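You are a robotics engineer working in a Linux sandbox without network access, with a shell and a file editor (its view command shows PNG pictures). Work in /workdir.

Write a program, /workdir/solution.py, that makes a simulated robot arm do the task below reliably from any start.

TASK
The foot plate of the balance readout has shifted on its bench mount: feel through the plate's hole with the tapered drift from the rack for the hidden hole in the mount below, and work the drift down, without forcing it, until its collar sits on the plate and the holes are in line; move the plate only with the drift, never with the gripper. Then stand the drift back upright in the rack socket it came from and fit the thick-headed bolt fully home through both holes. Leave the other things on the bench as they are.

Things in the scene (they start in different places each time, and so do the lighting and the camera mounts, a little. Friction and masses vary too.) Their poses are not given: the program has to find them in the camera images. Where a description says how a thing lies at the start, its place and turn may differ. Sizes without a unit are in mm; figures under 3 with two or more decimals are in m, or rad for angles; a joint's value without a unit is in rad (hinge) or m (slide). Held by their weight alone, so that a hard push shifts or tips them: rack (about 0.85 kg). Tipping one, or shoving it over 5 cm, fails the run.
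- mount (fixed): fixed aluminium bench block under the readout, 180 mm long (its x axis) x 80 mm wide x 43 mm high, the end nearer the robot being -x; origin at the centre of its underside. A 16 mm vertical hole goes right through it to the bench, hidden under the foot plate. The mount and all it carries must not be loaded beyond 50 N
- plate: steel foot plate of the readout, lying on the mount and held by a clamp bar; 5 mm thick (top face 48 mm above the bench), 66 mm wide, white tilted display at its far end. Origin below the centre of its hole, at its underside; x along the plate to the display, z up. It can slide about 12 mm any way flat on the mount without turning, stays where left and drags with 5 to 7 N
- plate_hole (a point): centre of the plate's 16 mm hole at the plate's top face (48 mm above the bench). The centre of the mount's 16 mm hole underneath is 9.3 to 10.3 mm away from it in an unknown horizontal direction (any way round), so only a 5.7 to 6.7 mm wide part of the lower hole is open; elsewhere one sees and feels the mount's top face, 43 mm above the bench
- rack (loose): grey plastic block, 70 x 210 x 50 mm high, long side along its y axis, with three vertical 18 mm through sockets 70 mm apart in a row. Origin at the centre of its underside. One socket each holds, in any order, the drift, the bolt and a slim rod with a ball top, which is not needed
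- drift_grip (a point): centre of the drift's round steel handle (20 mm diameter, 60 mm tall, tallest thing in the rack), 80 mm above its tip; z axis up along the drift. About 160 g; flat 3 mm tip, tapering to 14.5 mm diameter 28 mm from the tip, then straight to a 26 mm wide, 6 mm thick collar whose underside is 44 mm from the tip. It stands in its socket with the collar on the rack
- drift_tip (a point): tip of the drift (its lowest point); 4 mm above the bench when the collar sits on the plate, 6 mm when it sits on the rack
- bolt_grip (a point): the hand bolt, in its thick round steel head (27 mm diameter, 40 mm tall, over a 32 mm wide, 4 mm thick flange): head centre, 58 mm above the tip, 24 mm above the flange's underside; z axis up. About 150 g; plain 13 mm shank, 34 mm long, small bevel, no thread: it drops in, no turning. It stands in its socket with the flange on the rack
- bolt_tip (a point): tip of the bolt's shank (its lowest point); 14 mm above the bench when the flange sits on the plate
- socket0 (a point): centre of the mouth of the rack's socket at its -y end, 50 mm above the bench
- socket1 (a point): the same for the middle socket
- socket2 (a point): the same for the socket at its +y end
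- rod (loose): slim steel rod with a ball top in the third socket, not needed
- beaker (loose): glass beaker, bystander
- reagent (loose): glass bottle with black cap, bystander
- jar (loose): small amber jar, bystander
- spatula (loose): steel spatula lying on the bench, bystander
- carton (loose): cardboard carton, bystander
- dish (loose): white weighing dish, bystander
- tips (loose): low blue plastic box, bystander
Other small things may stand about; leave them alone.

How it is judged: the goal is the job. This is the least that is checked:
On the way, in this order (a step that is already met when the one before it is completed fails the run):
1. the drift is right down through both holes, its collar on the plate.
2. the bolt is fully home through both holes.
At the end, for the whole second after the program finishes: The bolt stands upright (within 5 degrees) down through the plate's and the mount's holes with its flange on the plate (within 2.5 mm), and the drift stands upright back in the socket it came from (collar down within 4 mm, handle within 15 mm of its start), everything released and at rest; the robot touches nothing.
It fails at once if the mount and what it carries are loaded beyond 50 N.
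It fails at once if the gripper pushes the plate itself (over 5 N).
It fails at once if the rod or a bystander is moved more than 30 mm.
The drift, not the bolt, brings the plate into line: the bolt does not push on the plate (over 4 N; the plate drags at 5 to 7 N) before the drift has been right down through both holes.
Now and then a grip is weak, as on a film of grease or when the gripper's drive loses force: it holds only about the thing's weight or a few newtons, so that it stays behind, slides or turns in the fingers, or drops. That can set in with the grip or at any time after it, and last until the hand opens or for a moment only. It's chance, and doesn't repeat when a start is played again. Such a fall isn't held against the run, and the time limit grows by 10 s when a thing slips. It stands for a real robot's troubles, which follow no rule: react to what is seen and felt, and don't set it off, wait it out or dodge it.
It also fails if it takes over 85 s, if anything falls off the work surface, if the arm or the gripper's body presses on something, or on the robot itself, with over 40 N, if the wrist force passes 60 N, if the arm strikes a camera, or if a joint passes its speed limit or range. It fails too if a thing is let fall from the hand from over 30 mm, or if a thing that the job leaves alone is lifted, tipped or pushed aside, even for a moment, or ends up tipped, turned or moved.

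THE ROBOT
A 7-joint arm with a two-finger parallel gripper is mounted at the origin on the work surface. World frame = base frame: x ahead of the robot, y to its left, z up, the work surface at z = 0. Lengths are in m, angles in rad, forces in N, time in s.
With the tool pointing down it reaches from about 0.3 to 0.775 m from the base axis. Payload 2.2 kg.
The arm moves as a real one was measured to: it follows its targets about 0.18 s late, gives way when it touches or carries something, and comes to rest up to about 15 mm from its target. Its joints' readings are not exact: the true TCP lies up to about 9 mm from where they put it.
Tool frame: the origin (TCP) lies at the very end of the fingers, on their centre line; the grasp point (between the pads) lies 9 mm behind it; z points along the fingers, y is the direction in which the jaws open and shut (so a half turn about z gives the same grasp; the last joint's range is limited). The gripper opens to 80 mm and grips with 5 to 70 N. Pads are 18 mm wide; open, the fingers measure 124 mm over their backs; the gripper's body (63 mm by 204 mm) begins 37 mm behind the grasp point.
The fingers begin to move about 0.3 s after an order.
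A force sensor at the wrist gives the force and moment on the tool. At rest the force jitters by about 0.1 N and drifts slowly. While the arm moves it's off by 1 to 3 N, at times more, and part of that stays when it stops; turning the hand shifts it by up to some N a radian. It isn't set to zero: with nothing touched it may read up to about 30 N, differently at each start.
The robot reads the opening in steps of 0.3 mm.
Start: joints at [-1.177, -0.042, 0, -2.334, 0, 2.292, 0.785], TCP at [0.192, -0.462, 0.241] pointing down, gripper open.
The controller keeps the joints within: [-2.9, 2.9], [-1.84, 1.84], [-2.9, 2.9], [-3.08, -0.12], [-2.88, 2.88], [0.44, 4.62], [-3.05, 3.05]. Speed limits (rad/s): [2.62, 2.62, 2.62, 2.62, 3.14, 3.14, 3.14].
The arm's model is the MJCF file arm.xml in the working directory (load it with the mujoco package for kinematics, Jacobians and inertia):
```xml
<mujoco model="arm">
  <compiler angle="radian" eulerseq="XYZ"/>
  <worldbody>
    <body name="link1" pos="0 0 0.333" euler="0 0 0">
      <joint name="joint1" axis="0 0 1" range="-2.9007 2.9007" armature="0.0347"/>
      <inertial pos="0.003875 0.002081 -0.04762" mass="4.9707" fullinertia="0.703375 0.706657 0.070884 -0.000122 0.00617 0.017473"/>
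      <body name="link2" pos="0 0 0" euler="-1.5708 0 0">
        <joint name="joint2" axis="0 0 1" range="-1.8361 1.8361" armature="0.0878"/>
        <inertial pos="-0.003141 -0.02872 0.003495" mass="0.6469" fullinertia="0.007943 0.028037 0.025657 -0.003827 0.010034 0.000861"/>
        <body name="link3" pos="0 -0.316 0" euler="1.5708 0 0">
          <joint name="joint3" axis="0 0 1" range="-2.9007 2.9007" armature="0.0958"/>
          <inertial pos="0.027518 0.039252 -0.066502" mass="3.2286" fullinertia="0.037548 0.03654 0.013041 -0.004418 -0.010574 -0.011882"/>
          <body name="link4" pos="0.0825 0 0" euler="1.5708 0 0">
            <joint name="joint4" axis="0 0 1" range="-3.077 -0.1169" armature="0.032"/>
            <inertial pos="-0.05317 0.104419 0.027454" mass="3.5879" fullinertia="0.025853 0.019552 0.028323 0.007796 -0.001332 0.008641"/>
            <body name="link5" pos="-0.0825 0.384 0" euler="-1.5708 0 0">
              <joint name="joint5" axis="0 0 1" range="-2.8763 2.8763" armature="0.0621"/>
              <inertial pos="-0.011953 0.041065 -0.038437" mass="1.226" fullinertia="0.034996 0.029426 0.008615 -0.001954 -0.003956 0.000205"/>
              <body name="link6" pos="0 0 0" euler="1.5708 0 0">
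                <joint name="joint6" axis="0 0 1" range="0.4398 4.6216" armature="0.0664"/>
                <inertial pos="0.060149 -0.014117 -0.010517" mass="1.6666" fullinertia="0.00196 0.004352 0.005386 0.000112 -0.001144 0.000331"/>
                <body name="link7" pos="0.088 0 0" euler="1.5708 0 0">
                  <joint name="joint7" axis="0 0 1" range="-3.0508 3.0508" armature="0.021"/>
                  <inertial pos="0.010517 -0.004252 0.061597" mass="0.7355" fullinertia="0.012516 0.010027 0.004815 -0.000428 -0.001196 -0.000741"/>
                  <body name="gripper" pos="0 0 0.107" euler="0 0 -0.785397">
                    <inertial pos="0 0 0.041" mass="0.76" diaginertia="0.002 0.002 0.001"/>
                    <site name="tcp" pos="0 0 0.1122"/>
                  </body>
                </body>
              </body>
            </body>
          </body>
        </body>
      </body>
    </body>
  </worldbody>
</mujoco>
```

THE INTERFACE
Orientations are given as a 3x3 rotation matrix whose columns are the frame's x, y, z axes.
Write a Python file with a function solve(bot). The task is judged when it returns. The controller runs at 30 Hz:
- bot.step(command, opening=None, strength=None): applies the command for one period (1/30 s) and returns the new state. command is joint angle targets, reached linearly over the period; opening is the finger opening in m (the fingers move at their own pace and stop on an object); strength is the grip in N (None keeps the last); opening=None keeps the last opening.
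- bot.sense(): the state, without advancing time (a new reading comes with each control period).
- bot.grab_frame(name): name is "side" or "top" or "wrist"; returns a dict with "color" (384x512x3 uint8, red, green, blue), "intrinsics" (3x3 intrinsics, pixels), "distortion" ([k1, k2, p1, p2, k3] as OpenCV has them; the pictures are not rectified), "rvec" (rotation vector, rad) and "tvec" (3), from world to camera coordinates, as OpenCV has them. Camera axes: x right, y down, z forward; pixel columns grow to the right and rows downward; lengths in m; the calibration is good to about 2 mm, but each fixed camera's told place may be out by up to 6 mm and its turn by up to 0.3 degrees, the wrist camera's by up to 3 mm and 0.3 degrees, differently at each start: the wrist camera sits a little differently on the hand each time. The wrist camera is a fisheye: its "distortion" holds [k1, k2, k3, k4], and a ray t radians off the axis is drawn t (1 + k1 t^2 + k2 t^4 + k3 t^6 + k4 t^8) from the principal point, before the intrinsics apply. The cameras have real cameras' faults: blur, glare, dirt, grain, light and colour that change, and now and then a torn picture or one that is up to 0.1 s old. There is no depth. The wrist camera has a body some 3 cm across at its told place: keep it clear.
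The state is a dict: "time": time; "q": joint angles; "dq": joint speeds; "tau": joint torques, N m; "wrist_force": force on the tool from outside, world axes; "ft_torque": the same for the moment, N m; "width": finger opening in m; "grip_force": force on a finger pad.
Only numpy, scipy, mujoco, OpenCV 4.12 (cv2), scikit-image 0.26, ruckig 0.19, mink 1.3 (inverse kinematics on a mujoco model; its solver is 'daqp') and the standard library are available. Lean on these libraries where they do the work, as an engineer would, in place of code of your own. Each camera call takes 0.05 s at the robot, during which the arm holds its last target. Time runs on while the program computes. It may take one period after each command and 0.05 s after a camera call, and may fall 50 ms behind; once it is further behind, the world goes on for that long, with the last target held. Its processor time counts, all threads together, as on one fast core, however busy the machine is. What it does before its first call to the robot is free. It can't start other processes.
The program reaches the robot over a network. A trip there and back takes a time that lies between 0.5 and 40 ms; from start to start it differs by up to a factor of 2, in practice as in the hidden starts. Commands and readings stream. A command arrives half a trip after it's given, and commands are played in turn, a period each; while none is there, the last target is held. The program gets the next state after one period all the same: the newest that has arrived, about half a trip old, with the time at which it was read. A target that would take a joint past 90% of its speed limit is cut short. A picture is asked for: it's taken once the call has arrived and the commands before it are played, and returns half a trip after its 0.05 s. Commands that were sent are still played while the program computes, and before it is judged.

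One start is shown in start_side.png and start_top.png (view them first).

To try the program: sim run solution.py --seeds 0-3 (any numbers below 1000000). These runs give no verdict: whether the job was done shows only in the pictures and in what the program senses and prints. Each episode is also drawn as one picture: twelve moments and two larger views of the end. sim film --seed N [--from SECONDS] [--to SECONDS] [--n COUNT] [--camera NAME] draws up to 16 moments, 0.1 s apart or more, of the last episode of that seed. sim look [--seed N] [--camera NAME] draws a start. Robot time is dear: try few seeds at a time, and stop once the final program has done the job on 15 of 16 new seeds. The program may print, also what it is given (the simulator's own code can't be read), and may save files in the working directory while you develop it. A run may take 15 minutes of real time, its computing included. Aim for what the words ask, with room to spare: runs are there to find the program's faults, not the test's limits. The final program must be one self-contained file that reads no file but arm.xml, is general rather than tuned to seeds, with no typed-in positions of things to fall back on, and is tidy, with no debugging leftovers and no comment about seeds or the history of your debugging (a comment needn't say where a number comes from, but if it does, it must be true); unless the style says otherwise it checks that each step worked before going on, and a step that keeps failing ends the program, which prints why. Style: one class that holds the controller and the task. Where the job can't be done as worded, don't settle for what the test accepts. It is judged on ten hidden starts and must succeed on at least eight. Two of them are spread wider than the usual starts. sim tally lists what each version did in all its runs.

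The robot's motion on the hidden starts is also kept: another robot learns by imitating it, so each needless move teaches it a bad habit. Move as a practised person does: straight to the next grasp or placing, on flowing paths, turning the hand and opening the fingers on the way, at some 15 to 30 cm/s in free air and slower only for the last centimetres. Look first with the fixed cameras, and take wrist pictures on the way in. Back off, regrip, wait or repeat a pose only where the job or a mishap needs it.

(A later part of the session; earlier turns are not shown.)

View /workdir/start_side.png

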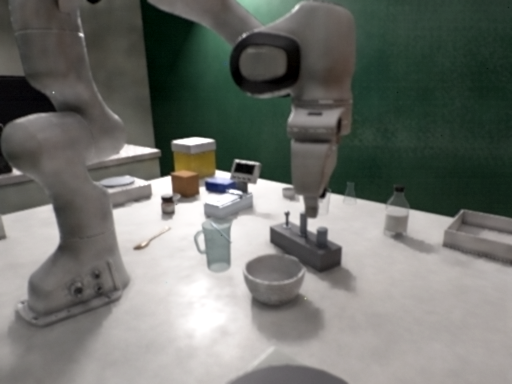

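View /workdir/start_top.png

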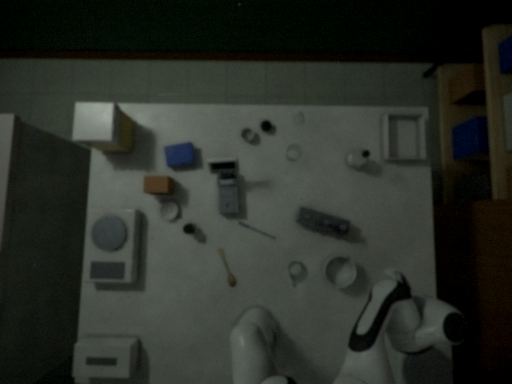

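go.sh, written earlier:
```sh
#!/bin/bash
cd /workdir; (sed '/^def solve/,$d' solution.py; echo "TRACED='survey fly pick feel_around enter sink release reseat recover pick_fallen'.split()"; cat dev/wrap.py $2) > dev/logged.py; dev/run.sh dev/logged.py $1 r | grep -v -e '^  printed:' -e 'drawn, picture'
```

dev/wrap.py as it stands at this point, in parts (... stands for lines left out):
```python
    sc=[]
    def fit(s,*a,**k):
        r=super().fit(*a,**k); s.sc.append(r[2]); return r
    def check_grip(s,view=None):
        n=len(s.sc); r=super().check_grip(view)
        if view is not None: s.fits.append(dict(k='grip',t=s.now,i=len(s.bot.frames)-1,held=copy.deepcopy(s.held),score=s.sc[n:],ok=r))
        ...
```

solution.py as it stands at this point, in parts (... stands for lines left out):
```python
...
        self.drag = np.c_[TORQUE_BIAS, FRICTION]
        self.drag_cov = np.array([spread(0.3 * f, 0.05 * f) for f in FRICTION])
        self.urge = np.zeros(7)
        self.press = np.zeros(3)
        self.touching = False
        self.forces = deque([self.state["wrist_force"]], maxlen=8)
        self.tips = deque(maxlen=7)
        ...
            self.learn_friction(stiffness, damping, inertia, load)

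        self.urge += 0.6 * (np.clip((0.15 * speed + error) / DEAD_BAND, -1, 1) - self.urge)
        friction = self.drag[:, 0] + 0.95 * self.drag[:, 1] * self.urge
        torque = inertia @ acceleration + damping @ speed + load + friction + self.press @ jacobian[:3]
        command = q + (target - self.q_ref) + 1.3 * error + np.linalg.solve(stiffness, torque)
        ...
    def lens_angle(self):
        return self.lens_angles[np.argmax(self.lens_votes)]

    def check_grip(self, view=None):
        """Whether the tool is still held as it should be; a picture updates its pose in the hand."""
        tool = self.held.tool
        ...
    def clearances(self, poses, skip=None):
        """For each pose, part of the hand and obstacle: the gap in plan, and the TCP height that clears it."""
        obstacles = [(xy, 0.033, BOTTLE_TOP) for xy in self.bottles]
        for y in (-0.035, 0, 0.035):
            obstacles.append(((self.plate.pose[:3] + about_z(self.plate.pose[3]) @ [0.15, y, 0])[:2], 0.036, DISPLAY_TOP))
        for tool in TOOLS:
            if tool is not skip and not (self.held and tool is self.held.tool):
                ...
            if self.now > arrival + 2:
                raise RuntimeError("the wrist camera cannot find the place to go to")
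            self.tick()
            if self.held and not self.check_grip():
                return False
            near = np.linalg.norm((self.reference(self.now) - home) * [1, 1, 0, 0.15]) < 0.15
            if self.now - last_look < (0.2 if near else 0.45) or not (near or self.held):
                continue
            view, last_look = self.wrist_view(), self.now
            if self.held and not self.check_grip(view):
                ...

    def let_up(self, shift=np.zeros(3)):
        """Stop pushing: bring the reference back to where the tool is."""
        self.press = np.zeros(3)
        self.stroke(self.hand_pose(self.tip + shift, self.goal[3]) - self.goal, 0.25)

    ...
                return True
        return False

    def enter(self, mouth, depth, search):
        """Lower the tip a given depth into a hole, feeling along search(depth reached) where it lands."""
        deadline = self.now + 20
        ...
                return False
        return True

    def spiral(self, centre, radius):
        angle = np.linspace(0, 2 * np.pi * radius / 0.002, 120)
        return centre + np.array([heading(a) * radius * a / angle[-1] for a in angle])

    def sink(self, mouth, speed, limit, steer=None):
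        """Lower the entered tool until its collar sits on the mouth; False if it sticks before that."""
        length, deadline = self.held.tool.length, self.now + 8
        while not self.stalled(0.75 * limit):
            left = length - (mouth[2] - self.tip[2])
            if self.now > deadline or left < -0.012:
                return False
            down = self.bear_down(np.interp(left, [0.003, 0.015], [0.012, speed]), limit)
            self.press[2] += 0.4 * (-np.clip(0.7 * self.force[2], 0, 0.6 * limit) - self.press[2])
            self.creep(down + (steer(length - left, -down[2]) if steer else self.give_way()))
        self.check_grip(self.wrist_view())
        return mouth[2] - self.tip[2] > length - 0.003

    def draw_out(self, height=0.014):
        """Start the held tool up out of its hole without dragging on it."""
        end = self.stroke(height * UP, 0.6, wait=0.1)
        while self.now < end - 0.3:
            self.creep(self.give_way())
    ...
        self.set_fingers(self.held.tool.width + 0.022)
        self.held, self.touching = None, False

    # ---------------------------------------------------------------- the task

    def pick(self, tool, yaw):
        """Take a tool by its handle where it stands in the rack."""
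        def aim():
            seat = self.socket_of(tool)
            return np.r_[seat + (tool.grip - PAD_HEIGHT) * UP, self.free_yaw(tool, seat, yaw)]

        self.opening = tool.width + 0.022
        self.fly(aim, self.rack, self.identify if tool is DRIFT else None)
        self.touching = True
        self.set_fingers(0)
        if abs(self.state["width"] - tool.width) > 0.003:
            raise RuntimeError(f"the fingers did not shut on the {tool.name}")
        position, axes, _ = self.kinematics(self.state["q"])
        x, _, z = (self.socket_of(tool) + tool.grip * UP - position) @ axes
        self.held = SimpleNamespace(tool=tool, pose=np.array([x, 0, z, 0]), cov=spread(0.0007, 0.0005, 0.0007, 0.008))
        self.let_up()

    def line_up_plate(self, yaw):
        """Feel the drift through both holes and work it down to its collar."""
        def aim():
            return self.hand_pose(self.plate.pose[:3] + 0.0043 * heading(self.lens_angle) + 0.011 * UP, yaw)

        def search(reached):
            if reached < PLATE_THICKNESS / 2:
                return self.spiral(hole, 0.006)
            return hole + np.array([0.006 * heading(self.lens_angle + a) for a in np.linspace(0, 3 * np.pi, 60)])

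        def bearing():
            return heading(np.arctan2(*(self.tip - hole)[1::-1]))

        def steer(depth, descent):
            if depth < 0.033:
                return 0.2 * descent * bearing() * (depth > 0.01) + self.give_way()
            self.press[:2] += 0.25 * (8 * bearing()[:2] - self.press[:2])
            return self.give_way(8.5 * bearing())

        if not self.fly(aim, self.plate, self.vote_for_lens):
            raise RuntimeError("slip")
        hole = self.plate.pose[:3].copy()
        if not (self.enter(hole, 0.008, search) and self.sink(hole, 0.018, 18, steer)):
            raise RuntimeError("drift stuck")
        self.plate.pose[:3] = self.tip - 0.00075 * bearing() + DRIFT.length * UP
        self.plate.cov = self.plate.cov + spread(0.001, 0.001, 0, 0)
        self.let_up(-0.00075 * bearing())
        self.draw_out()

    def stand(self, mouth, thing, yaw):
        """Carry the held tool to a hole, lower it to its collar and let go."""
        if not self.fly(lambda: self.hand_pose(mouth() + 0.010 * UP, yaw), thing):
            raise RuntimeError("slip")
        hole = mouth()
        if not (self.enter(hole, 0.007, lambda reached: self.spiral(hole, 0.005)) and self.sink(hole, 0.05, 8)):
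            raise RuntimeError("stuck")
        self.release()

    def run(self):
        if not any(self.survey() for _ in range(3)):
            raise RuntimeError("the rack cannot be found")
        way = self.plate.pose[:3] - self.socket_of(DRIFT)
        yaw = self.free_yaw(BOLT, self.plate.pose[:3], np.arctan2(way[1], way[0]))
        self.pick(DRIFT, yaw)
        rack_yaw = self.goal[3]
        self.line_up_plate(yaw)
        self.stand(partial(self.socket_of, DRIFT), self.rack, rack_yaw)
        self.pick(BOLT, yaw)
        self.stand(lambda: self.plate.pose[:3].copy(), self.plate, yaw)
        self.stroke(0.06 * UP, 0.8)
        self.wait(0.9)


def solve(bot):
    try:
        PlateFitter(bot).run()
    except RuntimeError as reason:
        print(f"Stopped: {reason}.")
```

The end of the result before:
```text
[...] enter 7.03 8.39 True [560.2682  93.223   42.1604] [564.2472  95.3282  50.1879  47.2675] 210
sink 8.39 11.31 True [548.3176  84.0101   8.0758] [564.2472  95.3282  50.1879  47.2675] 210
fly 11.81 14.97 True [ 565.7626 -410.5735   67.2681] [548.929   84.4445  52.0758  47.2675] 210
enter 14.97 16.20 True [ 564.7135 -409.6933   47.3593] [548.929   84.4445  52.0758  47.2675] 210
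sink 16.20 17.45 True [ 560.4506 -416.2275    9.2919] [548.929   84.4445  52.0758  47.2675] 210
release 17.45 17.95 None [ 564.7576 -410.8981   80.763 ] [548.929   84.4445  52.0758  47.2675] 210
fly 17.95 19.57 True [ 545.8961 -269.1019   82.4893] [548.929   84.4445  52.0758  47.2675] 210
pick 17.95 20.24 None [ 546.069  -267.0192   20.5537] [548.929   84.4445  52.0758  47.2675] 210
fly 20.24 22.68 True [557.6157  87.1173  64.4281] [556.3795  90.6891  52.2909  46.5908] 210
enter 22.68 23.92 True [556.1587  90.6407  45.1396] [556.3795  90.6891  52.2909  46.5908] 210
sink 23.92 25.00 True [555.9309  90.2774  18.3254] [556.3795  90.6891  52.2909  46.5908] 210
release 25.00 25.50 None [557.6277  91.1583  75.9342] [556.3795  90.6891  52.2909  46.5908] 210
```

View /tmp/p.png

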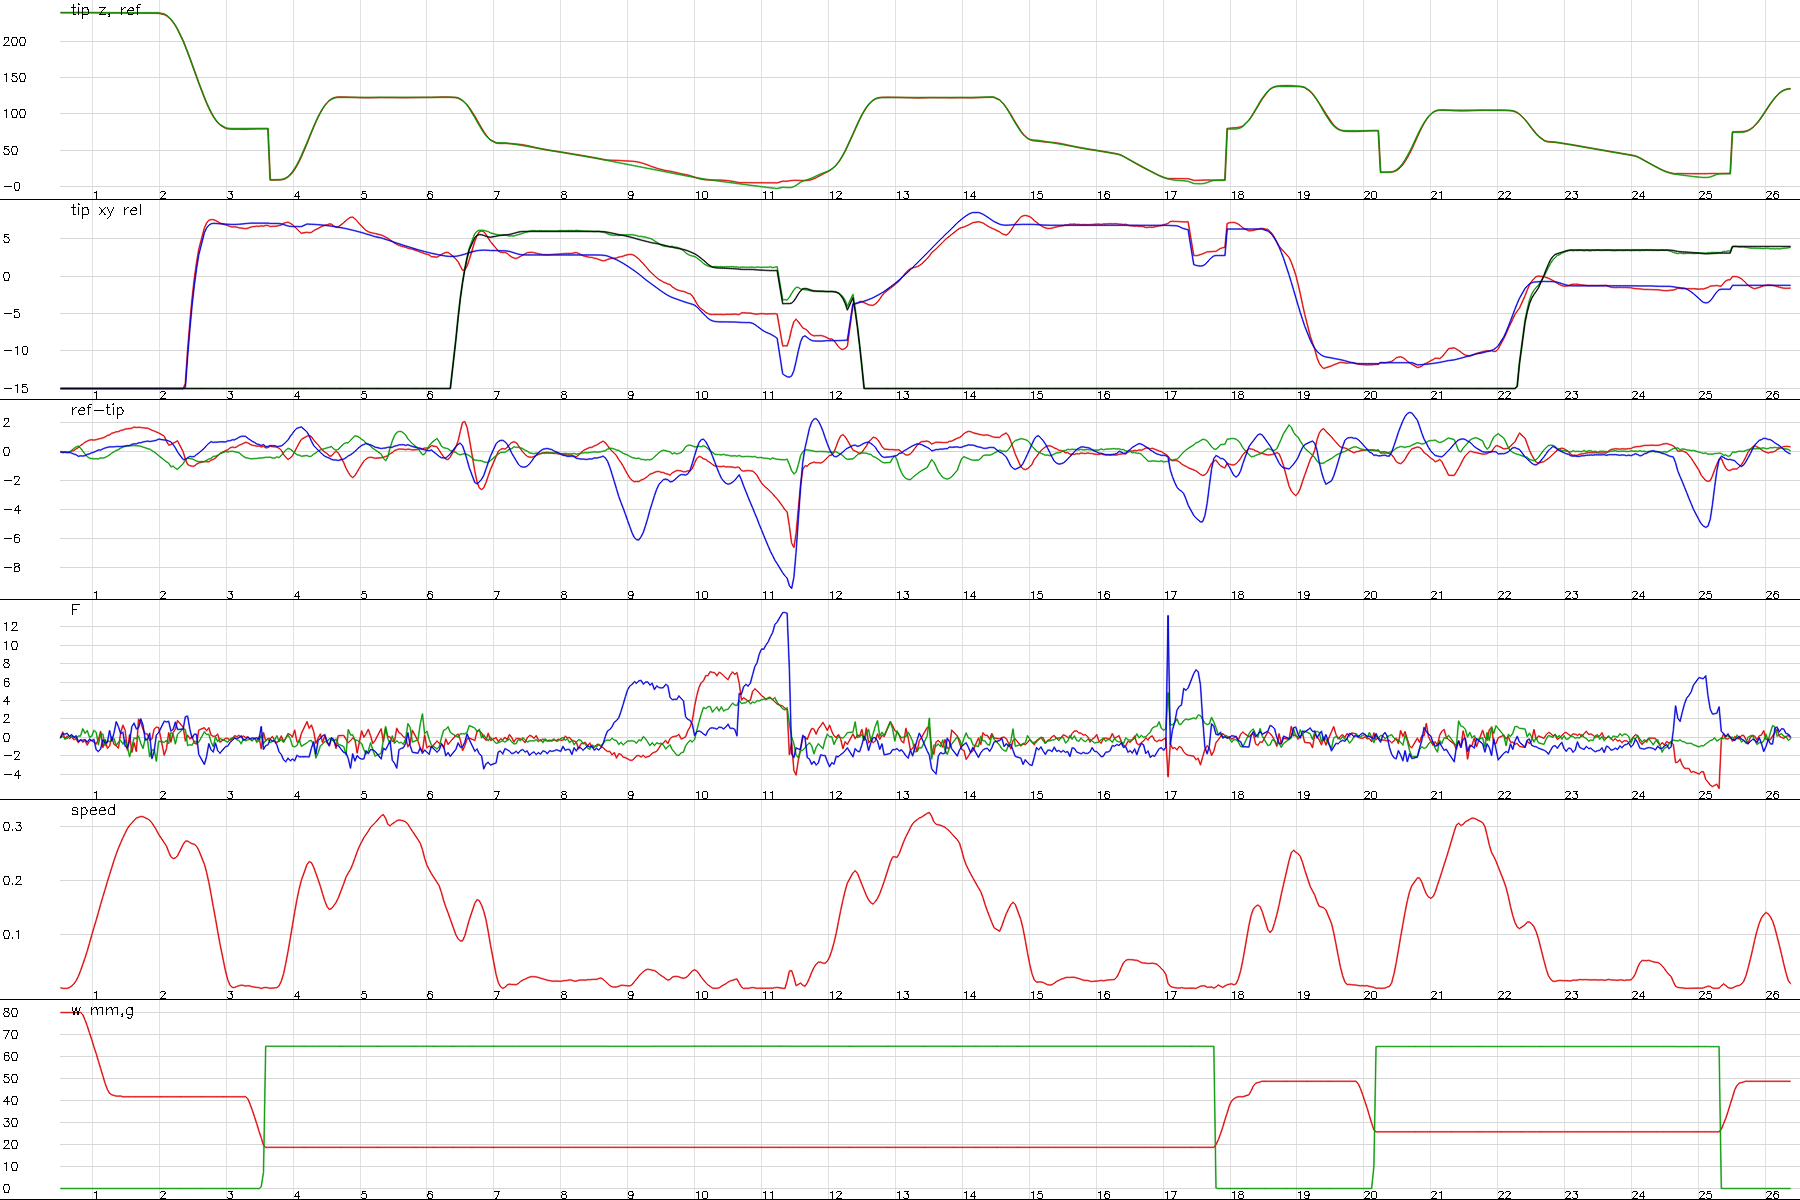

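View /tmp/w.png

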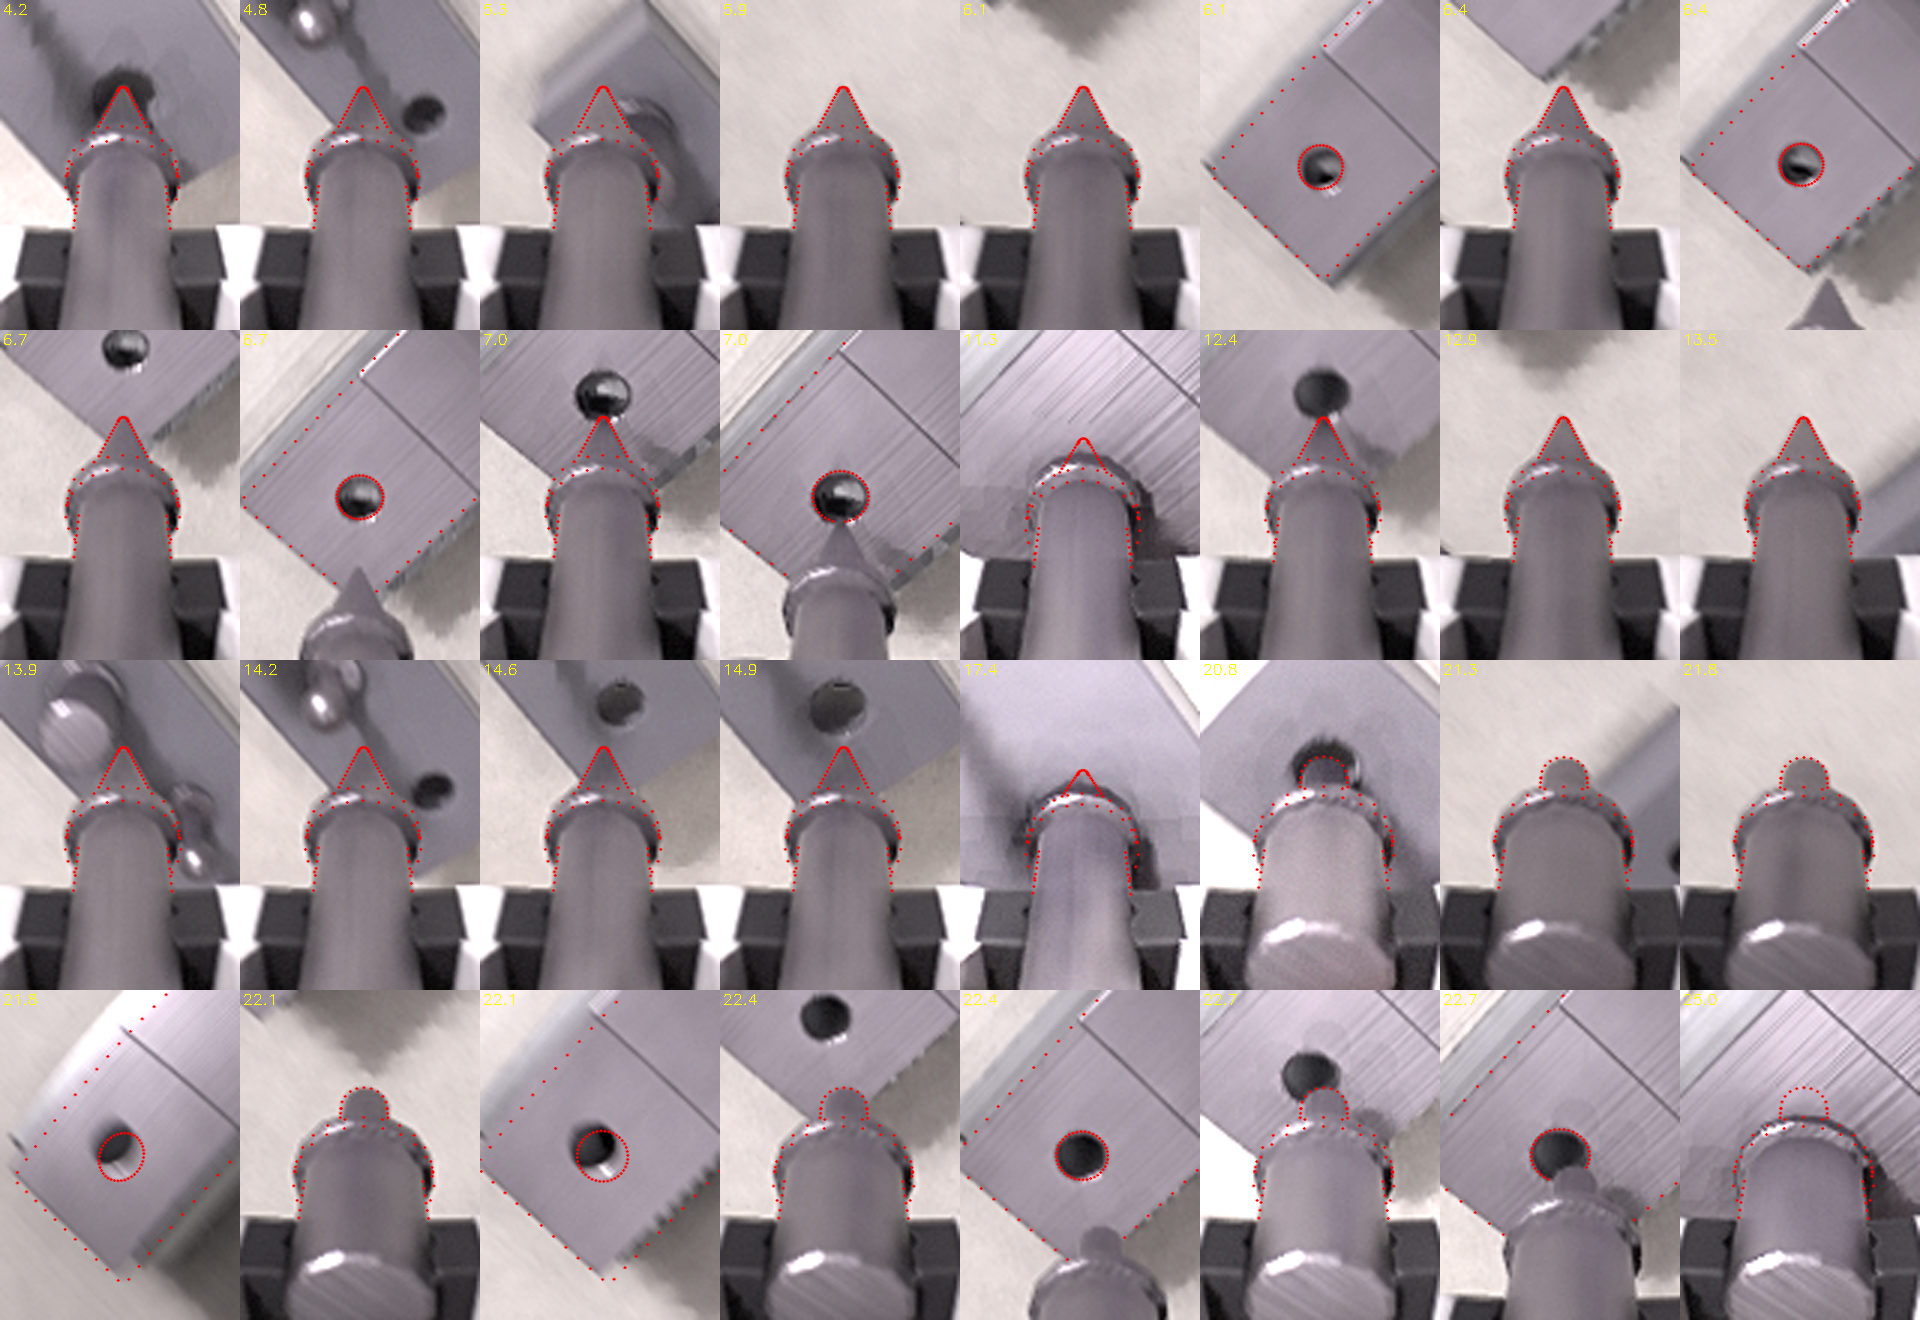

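```bash
cd /workdir; python dev/show.py 3 7 12.5 >/dev/null; ls -t pics | head -1; cp pics/$(ls -t pics | head -1) /tmp/f.png; python - <<'E'
import pickle,numpy as np
np.set_printoptions(precision=2,suppress=True,linewidth=160)
L=pickle.load(open('data/r3.pkl','rb'))['log']
for l in L[::2]:
    if 9.8<l['t']<11.9 or 16.8<l['t']<18 or 24.4<l['t']<25.5: print('%.2f'%l['t'],l['p']*1e3,l['ref'][:3]*1e3,l['F'],l['press'],l['w'])
E
```

View /tmp/f.png

```text
film_20_3.png
9.86 [554.78  89.58  87.8 ] [553.56  90.1   86.22] [ 0.12 -0.96  4.71] [-1.73 -1.   -3.78] 0.018788
9.93 [554.56  89.25  86.31] [553.38  89.86  85.07] [ 1.07 -0.13  3.5 ] [-3.98 -2.35 -2.96] 0.018788
9.99 [553.91  89.11  84.22] [553.17  89.61  83.97] [ 2.71 -0.04  2.42] [-5.27 -3.07 -2.29] 0.018788
10.06 [553.04  88.71  82.25] [552.64  89.21  82.91] [5.12 1.55 2.26] [-6.02 -3.43 -1.8 ] 0.018788
10.12 [552.57  88.2   81.01] [552.    88.73  81.9 ] [6.18 3.21 2.07] [-6.43 -3.66 -1.6 ] 0.018788
10.19 [552.15  87.88  80.51] [551.42  88.21  80.96] [6.83 3.54 2.07] [-6.64 -3.83 -1.47] 0.018788
10.26 [552.    87.74  80.34] [551.07  87.83  80.08] [7.22 3.37 2.62] [-6.75 -3.93 -1.68] 0.018788
10.32 [551.99  87.77  80.31] [550.95  87.71  79.24] [6.98 3.49 2.55] [-6.81 -3.98 -1.75] 0.018788
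10.39 [551.98  87.77  80.21] [550.93  87.69  78.41] [7.13 3.41 2.69] [-6.85 -4.01 -1.82] 0.018788
10.46 [551.99  87.76  79.76] [550.93  87.66  77.6 ] [6.71 3.25 2.62] [-6.87 -4.04 -1.83] 0.018788
10.53 [551.97  87.77  78.96] [550.92  87.62  76.78] [6.65 3.54 2.8 ] [-6.88 -4.05 -1.93] 0.018788
10.59 [551.98  87.73  77.92] [550.91  87.59  75.97] [7.11 3.93 2.53] [-6.88 -4.06 -1.84] 0.018788
10.66 [551.94  87.66  76.74] [550.87  87.53  75.17] [6.59 4.05 4.07] [-6.88 -4.07 -2.16] 0.018788
10.72 [552.13  87.7   76.71] [550.84  87.5   74.37] [4.31 4.02 6.69] [-6.87 -4.1  -3.71] 0.018788
10.79 [552.1   87.68  76.68] [550.84  87.5   73.57] [4.18 4.2  7.27] [-6.86 -4.11 -4.59] 0.018788
10.86 [552.04  87.7   76.61] [550.74  87.49  72.77] [4.64 4.05 7.94] [-6.86 -4.12 -5.11] 0.018788
10.93 [551.97  87.7   76.56] [550.35  87.44  71.97] [5.3  4.18 9.5 ] [-6.86 -4.11 -5.98] 0.018788
10.99 [552.    87.66  76.54] [549.91  87.41  71.17] [ 4.8   4.35 10.92] [-6.86 -4.11 -6.92] 0.018788
11.06 [551.97  87.67  76.5 ] [549.55  87.37  70.37] [ 4.37  4.48 11.4 ] [-6.86 -4.11 -7.56] 0.018788
11.12 [551.98  87.72  76.49] [549.28  87.35  69.63] [ 4.45  4.55 12.26] [-6.87 -4.1  -8.14] 0.018788
11.19 [551.99  87.68  76.47] [548.94  87.35  68.99] [ 4.11  4.53 13.42] [-6.86 -4.11 -8.83] 0.018788
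11.31 [551.95  87.78  76.38] [548.21  87.39  68.03] [ 3.73  3.87 14.38] [0. 0. 0.] 0.018788
11.38 [551.95  87.76  76.38] [547.84  87.4   67.66] [ 3.23  3.42 15.13] [0. 0. 0.] 0.018788
11.44 [553.76  88.56  77.3 ] [547.95  87.47  67.84] [-1.11  1.09  4.4 ] [0. 0. 0.] 0.018788
11.51 [554.88  89.35  77.59] [549.88  88.19  70.62] [-3.72 -0.98 -0.07] [0. 0. 0.] 0.018788
11.57 [554.44  89.19  77.37] [552.51  89.11  74.91] [-1.72 -1.52  0.32] [0. 0. 0.] 0.018788
11.64 [554.04  89.12  77.24] [553.3   89.42  77.51] [ 0.14 -0.95  1.71] [0. 0. 0.] 0.018788
11.71 [553.6   89.02  77.8 ] [552.87  89.28  79.44] [ 0.22 -0.39 -0.68] [0. 0. 0.] 0.018788
11.78 [553.34  88.92  79.79] [552.64  89.11  82.08] [ 1.06 -1.04 -1.17] [0. 0. 0.] 0.018788
11.84 [553.35  88.91  82.82] [552.62  89.07  84.98] [ 0.78 -0.58 -1.29] [0. 0. 0.] 0.018788
16.87 [ 563.26 -410.66   87.41] [ 563.55 -410.94   87.37] [-0.06  1.31 -0.59] [ 0.    0.   -0.03] 0.018788
16.93 [ 563.38 -410.63   84.41] [ 563.55 -410.94   84.25] [-0.35  1.67 -0.01] [ 0.    0.   -0.01] 0.018788
17.00 [ 563.52 -410.59   81.91] [ 563.55 -410.92   81.71] [-0.24  1.1   0.17] [ 0.    0.   -0.09] 0.018788
17.07 [ 563.68 -410.52   80.16] [ 563.54 -410.82   79.82] [-2.15  3.11  7.5 ] [ 0.    0.   -1.98] 0.018788
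17.13 [ 563.94 -410.46   80.25] [ 563.5  -410.67   78.55] [-0.91  1.59  1.45] [ 0.    0.   -2.27] 0.018788
17.20 [ 563.91 -410.42   80.15] [ 563.47 -410.56   77.73] [-1.21  2.03  3.72] [ 0.    0.   -2.31] 0.018788
17.27 [ 563.88 -410.39   80.09] [ 563.22 -410.19   77.41] [-1.02  1.64  4.86] [ 0.    0.   -2.96] 0.018788
17.33 [ 563.85 -410.39   80.02] [ 563.02 -409.9    76.8 ] [-1.68  2.13  6.64] [ 0.    0.   -3.91] 0.018788
17.45 [ 563.87 -410.36   80.01] [ 562.77 -409.49   75.59] [-2.01  2.15  6.64] [0. 0. 0.] 0.018788
17.52 [ 563.89 -410.34   80.  ] [ 562.61 -409.28   75.27] [-2.32  2.44  8.66] [0. 0. 0.] 0.018788
17.58 [ 564.05 -410.48   80.21] [ 562.62 -409.26   75.36] [-2.54  2.39  5.31] [0. 0. 0.] 0.018788
17.65 [ 564.27 -410.59   80.45] [ 563.07 -409.5    76.86] [-1.09  1.68 -0.  ] [0. 0. 0.] 0.018788
17.72 [ 564.31 -410.55   80.28] [ 563.73 -409.86   79.08] [-1.52  2.04  1.69] [0. 0. 0.] 0.018788
17.78 [ 564.35 -410.52   80.24] [ 564.   -410.     79.97] [-1.    1.58  2.18] [0. 0. 0.] 0.02002
17.85 [ 564.64 -410.77   80.44] [ 564.   -410.     79.97] [-0.07  0.54  1.84] [0. 0. 0.] 0.024948
17.92 [ 564.75 -410.79   80.56] [ 564.   -410.     79.97] [0.32 0.31 1.41] [0. 0. 0.] 0.031416
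17.98 [ 564.84 -410.91   81.  ] [ 564.   -410.     79.97] [0.02 0.22 1.38] [0. 0. 0.] 0.037884
24.42 [556.5   91.37  82.  ] [556.85  91.6   81.97] [-1.04 -0.56  0.12] [ 0.    0.   -0.05] 0.025872
24.48 [556.42  91.35  79.19] [556.85  91.6   79.08] [-1.05 -1.36  0.15] [ 0.    0.   -0.06] 0.025872
24.55 [556.44  91.3   77.12] [556.84  91.6   76.86] [-0.87 -0.89  0.2 ] [ 0.    0.   -0.14] 0.025872
24.62 [556.48  91.07  75.66] [556.78  91.54  75.32] [-0.99 -0.39  1.09] [ 0.    0.   -0.37] 0.025872
24.68 [556.7   90.91  75.63] [556.68  91.43  74.32] [-3.06 -0.35  3.96] [ 0.   0.  -1.8] 0.025872
24.75 [556.63  90.91  75.55] [556.61  91.36  73.51] [-3.03 -0.35  3.44] [ 0.    0.   -2.13] 0.025872
24.82 [556.63  90.94  75.52] [556.48  91.33  72.71] [-3.72 -0.56  5.17] [ 0.    0.   -2.95] 0.025872
24.88 [556.62  90.94  75.48] [556.09  91.28  71.91] [-3.94 -0.63  5.97] [ 0.    0.   -3.68] 0.025872
25.00 [556.57  90.93  75.39] [555.19  91.16  70.7 ] [-4.01 -0.8   7.05] [0. 0. 0.] 0.025872
25.07 [556.59  90.94  75.44] [554.69  91.08  70.32] [-4.09 -0.9   7.61] [0. 0. 0.] 0.025872
25.13 [556.76  90.97  75.53] [554.66  91.07  70.4 ] [-5.05 -0.62  6.83] [0. 0. 0.] 0.025872
25.20 [556.96  91.    75.7 ] [555.25  91.1   72.02] [-5.61 -0.3   4.02] [0. 0. 0.] 0.025872
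25.27 [557.    91.    75.71] [556.11  91.15  74.42] [-5.5  -0.2   3.81] [0. 0. 0.] 0.025872
25.33 [556.94  91.02  75.66] [556.45  91.16  75.38] [-3.27 -0.15  3.18] [0. 0. 0.] 0.027104
25.40 [557.49  91.1   75.84] [556.45  91.16  75.38] [-0.23 -0.02  1.49] [0. 0. 0.] 0.032032
25.47 [557.61  91.14  75.89] [556.45  91.16  75.38] [-0.41  0.09  1.38] [0. 0. 0.] 0.0385
```

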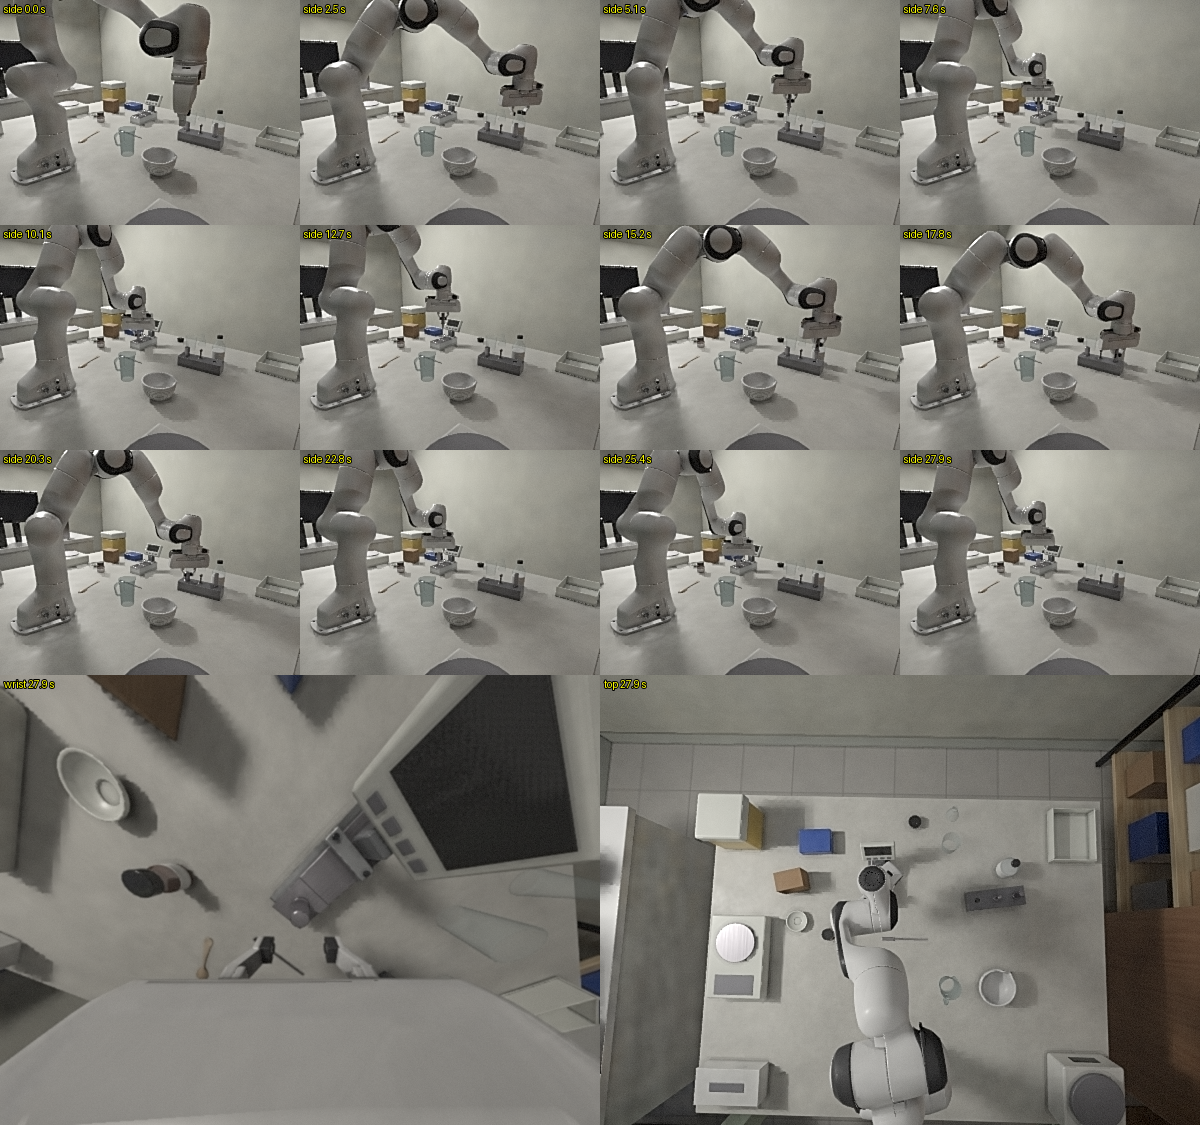

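```bash
cd /workdir; cat > dev/ed.py <<'E'
class Ed:
    def __init__(s,fn='/workdir/solution.py'): s.fn=fn; s.t=open(fn).read()
    def r(s,a,b):
        assert s.t.count(a)==1,(s.t.count(a),a); s.t=s.t.replace(a,b)
    def between(s,a,b,new):
        i=s.t.index(a); j=s.t.index(b,i); s.t=s.t[:i]+new+s.t[j:]
    def save(s): open(s.fn,'w').write(s.t)
E
python - <<'E'
import sys; sys.path.insert(0,'dev')
from ed import Ed
e=Ed()
e.r('''        for y in (-0.035, 0, 0.035):
            obstacles.append(((self.plate.pose[:3] + about_z(self.plate.pose[3]) @ [0.15, y, 0])[:2], 0.036, DISPLAY_TOP))''','''        for y in np.linspace(-0.039, 0.039, 4):
            centre = self.plate.pose[:3] + about_z(self.plate.pose[3]) @ [0.158, y, 0]
            obstacles.append((centre[:2], 0.03, DISPLAY_TOP))''')
e.r('''        self.press = np.zeros(3)
        self.touching''','''        self.press = np.zeros(3)
        self.press_wanted = np.zeros(3)
        self.touching''')
e.r("        friction = self.drag[:, 0] +","        self.press += 0.3 * (self.press_wanted - self.press)\n        friction = self.drag[:, 0] +")
e.r('''        self.press = np.zeros(3)
        self.stroke(''','''        self.press_wanted = np.zeros(3)
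        self.stroke(''')
e.between("    def check_grip(","    # ------",'''    def hold(self, tool, pose):
        self.held = SimpleNamespace(tool=tool, pose=pose, gripped_at=pose, doubts=0)

    def grip_lost(self):
        return self.state["width"] < self.held.tool.width - 0.004

    def check_grip(self, view):
        """Update the tool's pose in the hand; False once two pictures running show that it has moved."""
        view, held, tool = self.in_hand_frame(view), self.held, self.held.tool

        def fit_tool(prior, cov):
            model = partial(tool_edges, tool, low=-1, high=tool.grip - prior[2] - 0.002, origin=tool.grip)
            return self.fit(view, model, prior, cov)

        pose, _, score = fit_tool(held.gripped_at, spread(0.0006, 0.0005, 0.001, 0.008))
        moved, _, moved_score = max((fit_tool(held.gripped_at - [0, 0, drop, 0], spread(0.0007, 0.0003, 0.007, turn))
                                     for drop, turn in ((0.002, 0.1), (0.02, 0.03))), key=lambda f: f[2])
        if moved_score > max(score + 0.1, GOOD_FIT) and np.linalg.norm((moved - pose) * [1, 1, 1, 0.07]) > 0.002:
            held.doubts += 1
            if held.doubts > 1:
                self.hold(tool, moved)
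                return False
        else:
            held.doubts = 0
            if score > GOOD_FIT:
                held.pose = (held.pose + pose) / 2
        return True

''')
e.r('''            if self.held and not self.check_grip():
                return False''','''            if self.held and self.grip_lost():
                return False''')
e.r('''            if self.now - last_look < (0.2 if near else 0.45) or not (near or self.held):
                continue''','''            pause = 0 if self.held and self.held.doubts else 0.2 if near else 0.4
            if self.now - last_look < pause or not (near or self.held):
                continue''')
e.between("    def enter(","    def spiral",'''    def enter(self, mouth, depth, speed, search):
        """Lower the tip a given depth into a hole, feeling along search(depth reached) where it lands."""
        deadline = self.now + 20
        while (reached := mouth[2] - self.tip[2]) < depth:
            if reached < -0.004 and not self.touching:
                self.force_zero = np.mean(self.forces, axis=0)
            else:
                self.touching = True
            self.creep(self.bear_down(speed, 5.0) + self.touching * self.give_way())
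            if self.now > deadline or self.stalled(3.0) and not self.feel_around(search(reached)):
                return False
        return True

''')
e.between("    def sink(","    def draw_out",'''    def sink(self, mouth, speed, limit, steer=None):
        """Lower the entered tool until its collar sits on the mouth; False if it sticks before that."""
        length, moved_at = self.held.tool.length, self.now
        while True:
            left = length - (mouth[2] - self.tip[2])
            if left < 0.003 and self.stalled(0.4 * limit):
                return True
            if not self.stalled(0):
                moved_at = self.now
            if self.now > moved_at + 2 or left < -0.035:
                return False
            down = self.bear_down(np.interp(left, [0.005, 0.017], [0.012, speed]), limit)
            self.press_wanted[2] = -np.clip(0.7 * self.force[2], 0, 0.6 * limit)
            self.creep(down + (steer(length - left, -down[2]) if steer else self.give_way()))

''')
e.between("    # ---------------------------------------------------------------- the task","def solve",'''    # ---------------------------------------------------------------- the task

    def pick(self, tool, place):
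        """Take a tool by its handle where it stands."""
        def aim():
            return np.r_[place.mouth() + (tool.grip - PAD_HEIGHT) * UP, place.yaw()]

        self.opening = tool.width + 0.022
        self.fly(aim, place.thing, place.study)
        place.study = None
        self.touching = True
        self.set_fingers(0)
        if abs(self.state["width"] - tool.width) > 0.003:
            raise RuntimeError(f"the fingers did not shut on the {tool.name}")
        position, axes, _ = self.kinematics(self.state["q"])
        x, _, z = (place.mouth() + tool.grip * UP - position) @ axes
        self.hold(tool, np.array([x, 0, z, 0]))
        self.let_up()

    def line_up_plate(self, place):
        """Feel the drift through both holes and work it down to its collar."""
        hole = place.mouth()

        def search(reached):
            if reached < PLATE_THICKNESS / 2:
                return self.spiral(hole, 0.006)
            return hole + np.array([0.006 * heading(self.lens_angle + a) for a in np.linspace(0, 3 * np.pi, 60)])

        def bearing():
            return heading(np.arctan2(*(self.tip - hole)[1::-1]))

        def steer(depth, descent):
            if depth < 0.033:
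                return 0.2 * descent * bearing() * (depth > 0.01) + self.give_way()
            self.press_wanted[:2] = 8 * bearing()[:2]
            return self.give_way(8.5 * bearing())

        if not (self.enter(hole, 0.008, 0.016, search) and self.sink(hole, 0.018, 18, steer)):
            return False
        self.plate.pose[:2] = (self.tip - 0.00075 * bearing())[:2]
        self.plate.cov = self.plate.cov + spread(0.001, 0.001, 0, 0)
        self.let_up(-0.00075 * bearing())
        self.draw_out()
        return True

    def stand(self, place):
        """Lower the held tool into a hole down to its collar and let go."""
        hole = place.mouth()
        if not (self.enter(hole, 0.007, 0.022, lambda _: self.spiral(hole, 0.005)) and self.sink(hole, 0.05, 10)):
            return False
        self.release()
        return True

    def recover(self, source):
        """After a slip, set the tool back if it is still in its hole, to be gripped afresh."""
        self.halt()
        hole = source.mouth()
        if self.grip_lost():
            self.release()
        elif np.linalg.norm((self.tip - hole)[:2]) < 0.006:
            self.stroke(self.hand_pose(hole, self.goal[3])[:3] * [1, 1, 0] - self.goal[:3] * [1, 1, 0], 0.3)
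            self.stand(source)

    def transfer(self, tool, source, target, insert, offset=lambda: 0, study=None):
        """Bring a tool from where it stands to a hole and insert it, trying again after a mishap."""
        def aim():
            return self.hand_pose(target.mouth() + offset() + 0.010 * UP, target.yaw())

        for _ in range(6):
            if not self.held:
                self.pick(tool, source)
            if not self.fly(aim, target.thing, study):
                self.recover(source)
            elif insert(target):
                return
            else:
                self.let_up()
                self.draw_out()
        raise RuntimeError(f"the {tool.name} could not be brought home")

    def place(self, tool, thing, mouth, preferred_yaw, study=None):
        return SimpleNamespace(thing=thing, mouth=mouth, study=study,
                               yaw=lambda: self.free_yaw(tool, mouth(), preferred_yaw))

    def run(self):
        if not any(self.survey() for _ in range(3)):
            raise RuntimeError("the rack cannot be found")
        way = self.plate.pose[:3] - self.socket_of(DRIFT)
        yaw = np.arctan2(way[1], way[0])
        hole = self.place(BOLT, self.plate, lambda: self.plate.pose[:3].copy(), yaw)
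        drift_socket = self.place(DRIFT, self.rack, partial(self.socket_of, DRIFT), yaw, self.identify)
        bolt_socket = self.place(BOLT, self.rack, partial(self.socket_of, BOLT), yaw)

        self.transfer(DRIFT, drift_socket, hole, self.line_up_plate,
                      lambda: 0.0043 * heading(self.lens_angle), self.vote_for_lens)
        self.transfer(DRIFT, hole, drift_socket, self.stand)
        self.transfer(BOLT, bolt_socket, hole, self.stand)
        self.stroke(0.06 * UP, 0.8)
        self.wait(0.9)


''')
e.save()
E
sed -i 's/def check_grip(s,view=None)/def check_grip(s,view)/' dev/wrap.py
dev/go.sh 0-2,4-8
```

```text
seed 0: ran (60.51 s, 0.28 s of it while the program computed)
  peaks : {'wrist_N': 3.53, 'joint_speed': 0.28}
    STOPPED the drift could not be brought home
    survey@0.5 fly@3.9 pick@4.6 fly@6.3 feel_around!FAIL@14.3 enter!FAIL@14.3 fly@15.2 feel_around!FAIL@23.1 enter!FAIL@23.1 fly@24.1 feel_around!FAIL@32.0 enter!FAIL@32.0 fly@32.9 feel_around!FAIL@40.9 enter!FAIL@40.9 fly@41.8 feel_around!FAIL@49.7 enter!FAIL@49.7 fly@50.6 feel_around!FAIL@58.5 enter!FAIL@58.5
seed 1: ran (26.65 s, 0.27 s of it while the program computed)
  peaks : {'wrist_N': 12.12, 'joint_speed': 0.54}
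    DONE
    survey@0.5 fly@3.3 pick@4.0 fly@7.1 enter@8.4 sink@11.1 fly@14.5 enter@15.5 sink@16.9 release@17.4 fly@19.1 pick@19.7 fly@21.9 enter@22.8 sink@23.8 release@24.3
seed 2: ran (48.54 s, 0.28 s of it while the program computed)
  peaks : {'wrist_N': 14.37, 'joint_speed': 0.41}
    STOPPED the bolt could not be brought home
    survey@0.5 fly@3.0 pick@3.7 fly@6.0 enter@7.3 sink@9.9 fly@12.7 enter@13.6 sink@14.8 release@15.3 fly@16.7 pick@17.4 fly@19.3 enter@20.3 sink!FAIL@23.0 fly@23.9 enter@24.9 sink!FAIL@27.7 fly@28.6 enter@29.5 sink!FAIL@32.4 fly@33.3 enter@34.3 sink!FAIL@37.1 fly@38.0 enter@39.0 sink!FAIL@41.8 fly@42.8 enter@43.7 sink!FAIL@46.6
seed 4: ran (26.01 s, 0.31 s of it while the program computed)
  peaks : {'wrist_N': 13.49, 'joint_speed': 0.51}
    DONE
    survey@0.5 fly@2.9 pick@3.5 fly@6.3 enter@7.6 sink@10.2 fly@13.4 enter@14.3 sink@15.7 release@16.2 fly@17.5 pick@18.2 fly@21.1 enter@22.0 sink@23.1 release@23.6
seed 5: ran (63.54 s, 0.24 s of it while the program computed)
  peaks : {'wrist_N': 4.18, 'joint_speed': 0.59}
    STOPPED the drift could not be brought home
    survey@0.5 fly@2.9 pick@3.6 fly@7.9 feel_around!FAIL@16.1 enter!FAIL@16.1 fly@17.0 feel_around!FAIL@25.1 enter!FAIL@25.1 fly@26.1 feel_around!FAIL@34.2 enter!FAIL@34.2 fly@35.1 feel_around!FAIL@43.4 enter!FAIL@43.4 fly@44.3 feel_around!FAIL@52.5 enter!FAIL@52.5 fly@53.4 feel_around!FAIL@61.6 enter!FAIL@61.6
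seed 6: ran (23.87 s, 0.28 s of it while the program computed)
  peaks : {'wrist_N': 9.39, 'joint_speed': 0.45}
    DONE
    survey@0.5 fly@3.3 pick@4.0 fly@6.1 enter@7.4 sink@10.0 fly@12.5 enter@13.4 sink@14.8 release@15.3 fly@16.7 pick@17.3 fly@19.0 enter@19.9 sink@21.0 release@21.5
seed 7: ran (46.82 s, 0.33 s of it while the program computed)
  peaks : {'wrist_N': 21.47, 'joint_speed': 0.56}
    DONE
    survey@0.5 fly@3.0 pick@3.6 fly@7.7 enter@8.9 sink!FAIL@11.9 fly@12.8 enter@14.1 sink!FAIL@17.1 fly@18.1 enter@19.4 sink!FAIL@22.2 fly@23.1 enter@24.4 sink@29.1 fly@33.5 enter@34.4 sink@35.9 release@36.4 fly@38.0 pick@38.7 fly@41.8 enter@42.8 sink@44.0 release@44.5
seed 8: ran (25.37 s, 0.25 s of it while the program computed)
  peaks : {'wrist_N': 10.38, 'joint_speed': 0.54}
    DONE
    survey@0.5 fly@3.0 pick@3.7 fly@6.5 enter@7.8 sink@10.3 fly@13.5 enter@14.4 sink@15.9 release@16.4 fly@18.1 pick@18.7 fly@20.7 enter@21.6 sink@22.5 release@23.0
8 run
```

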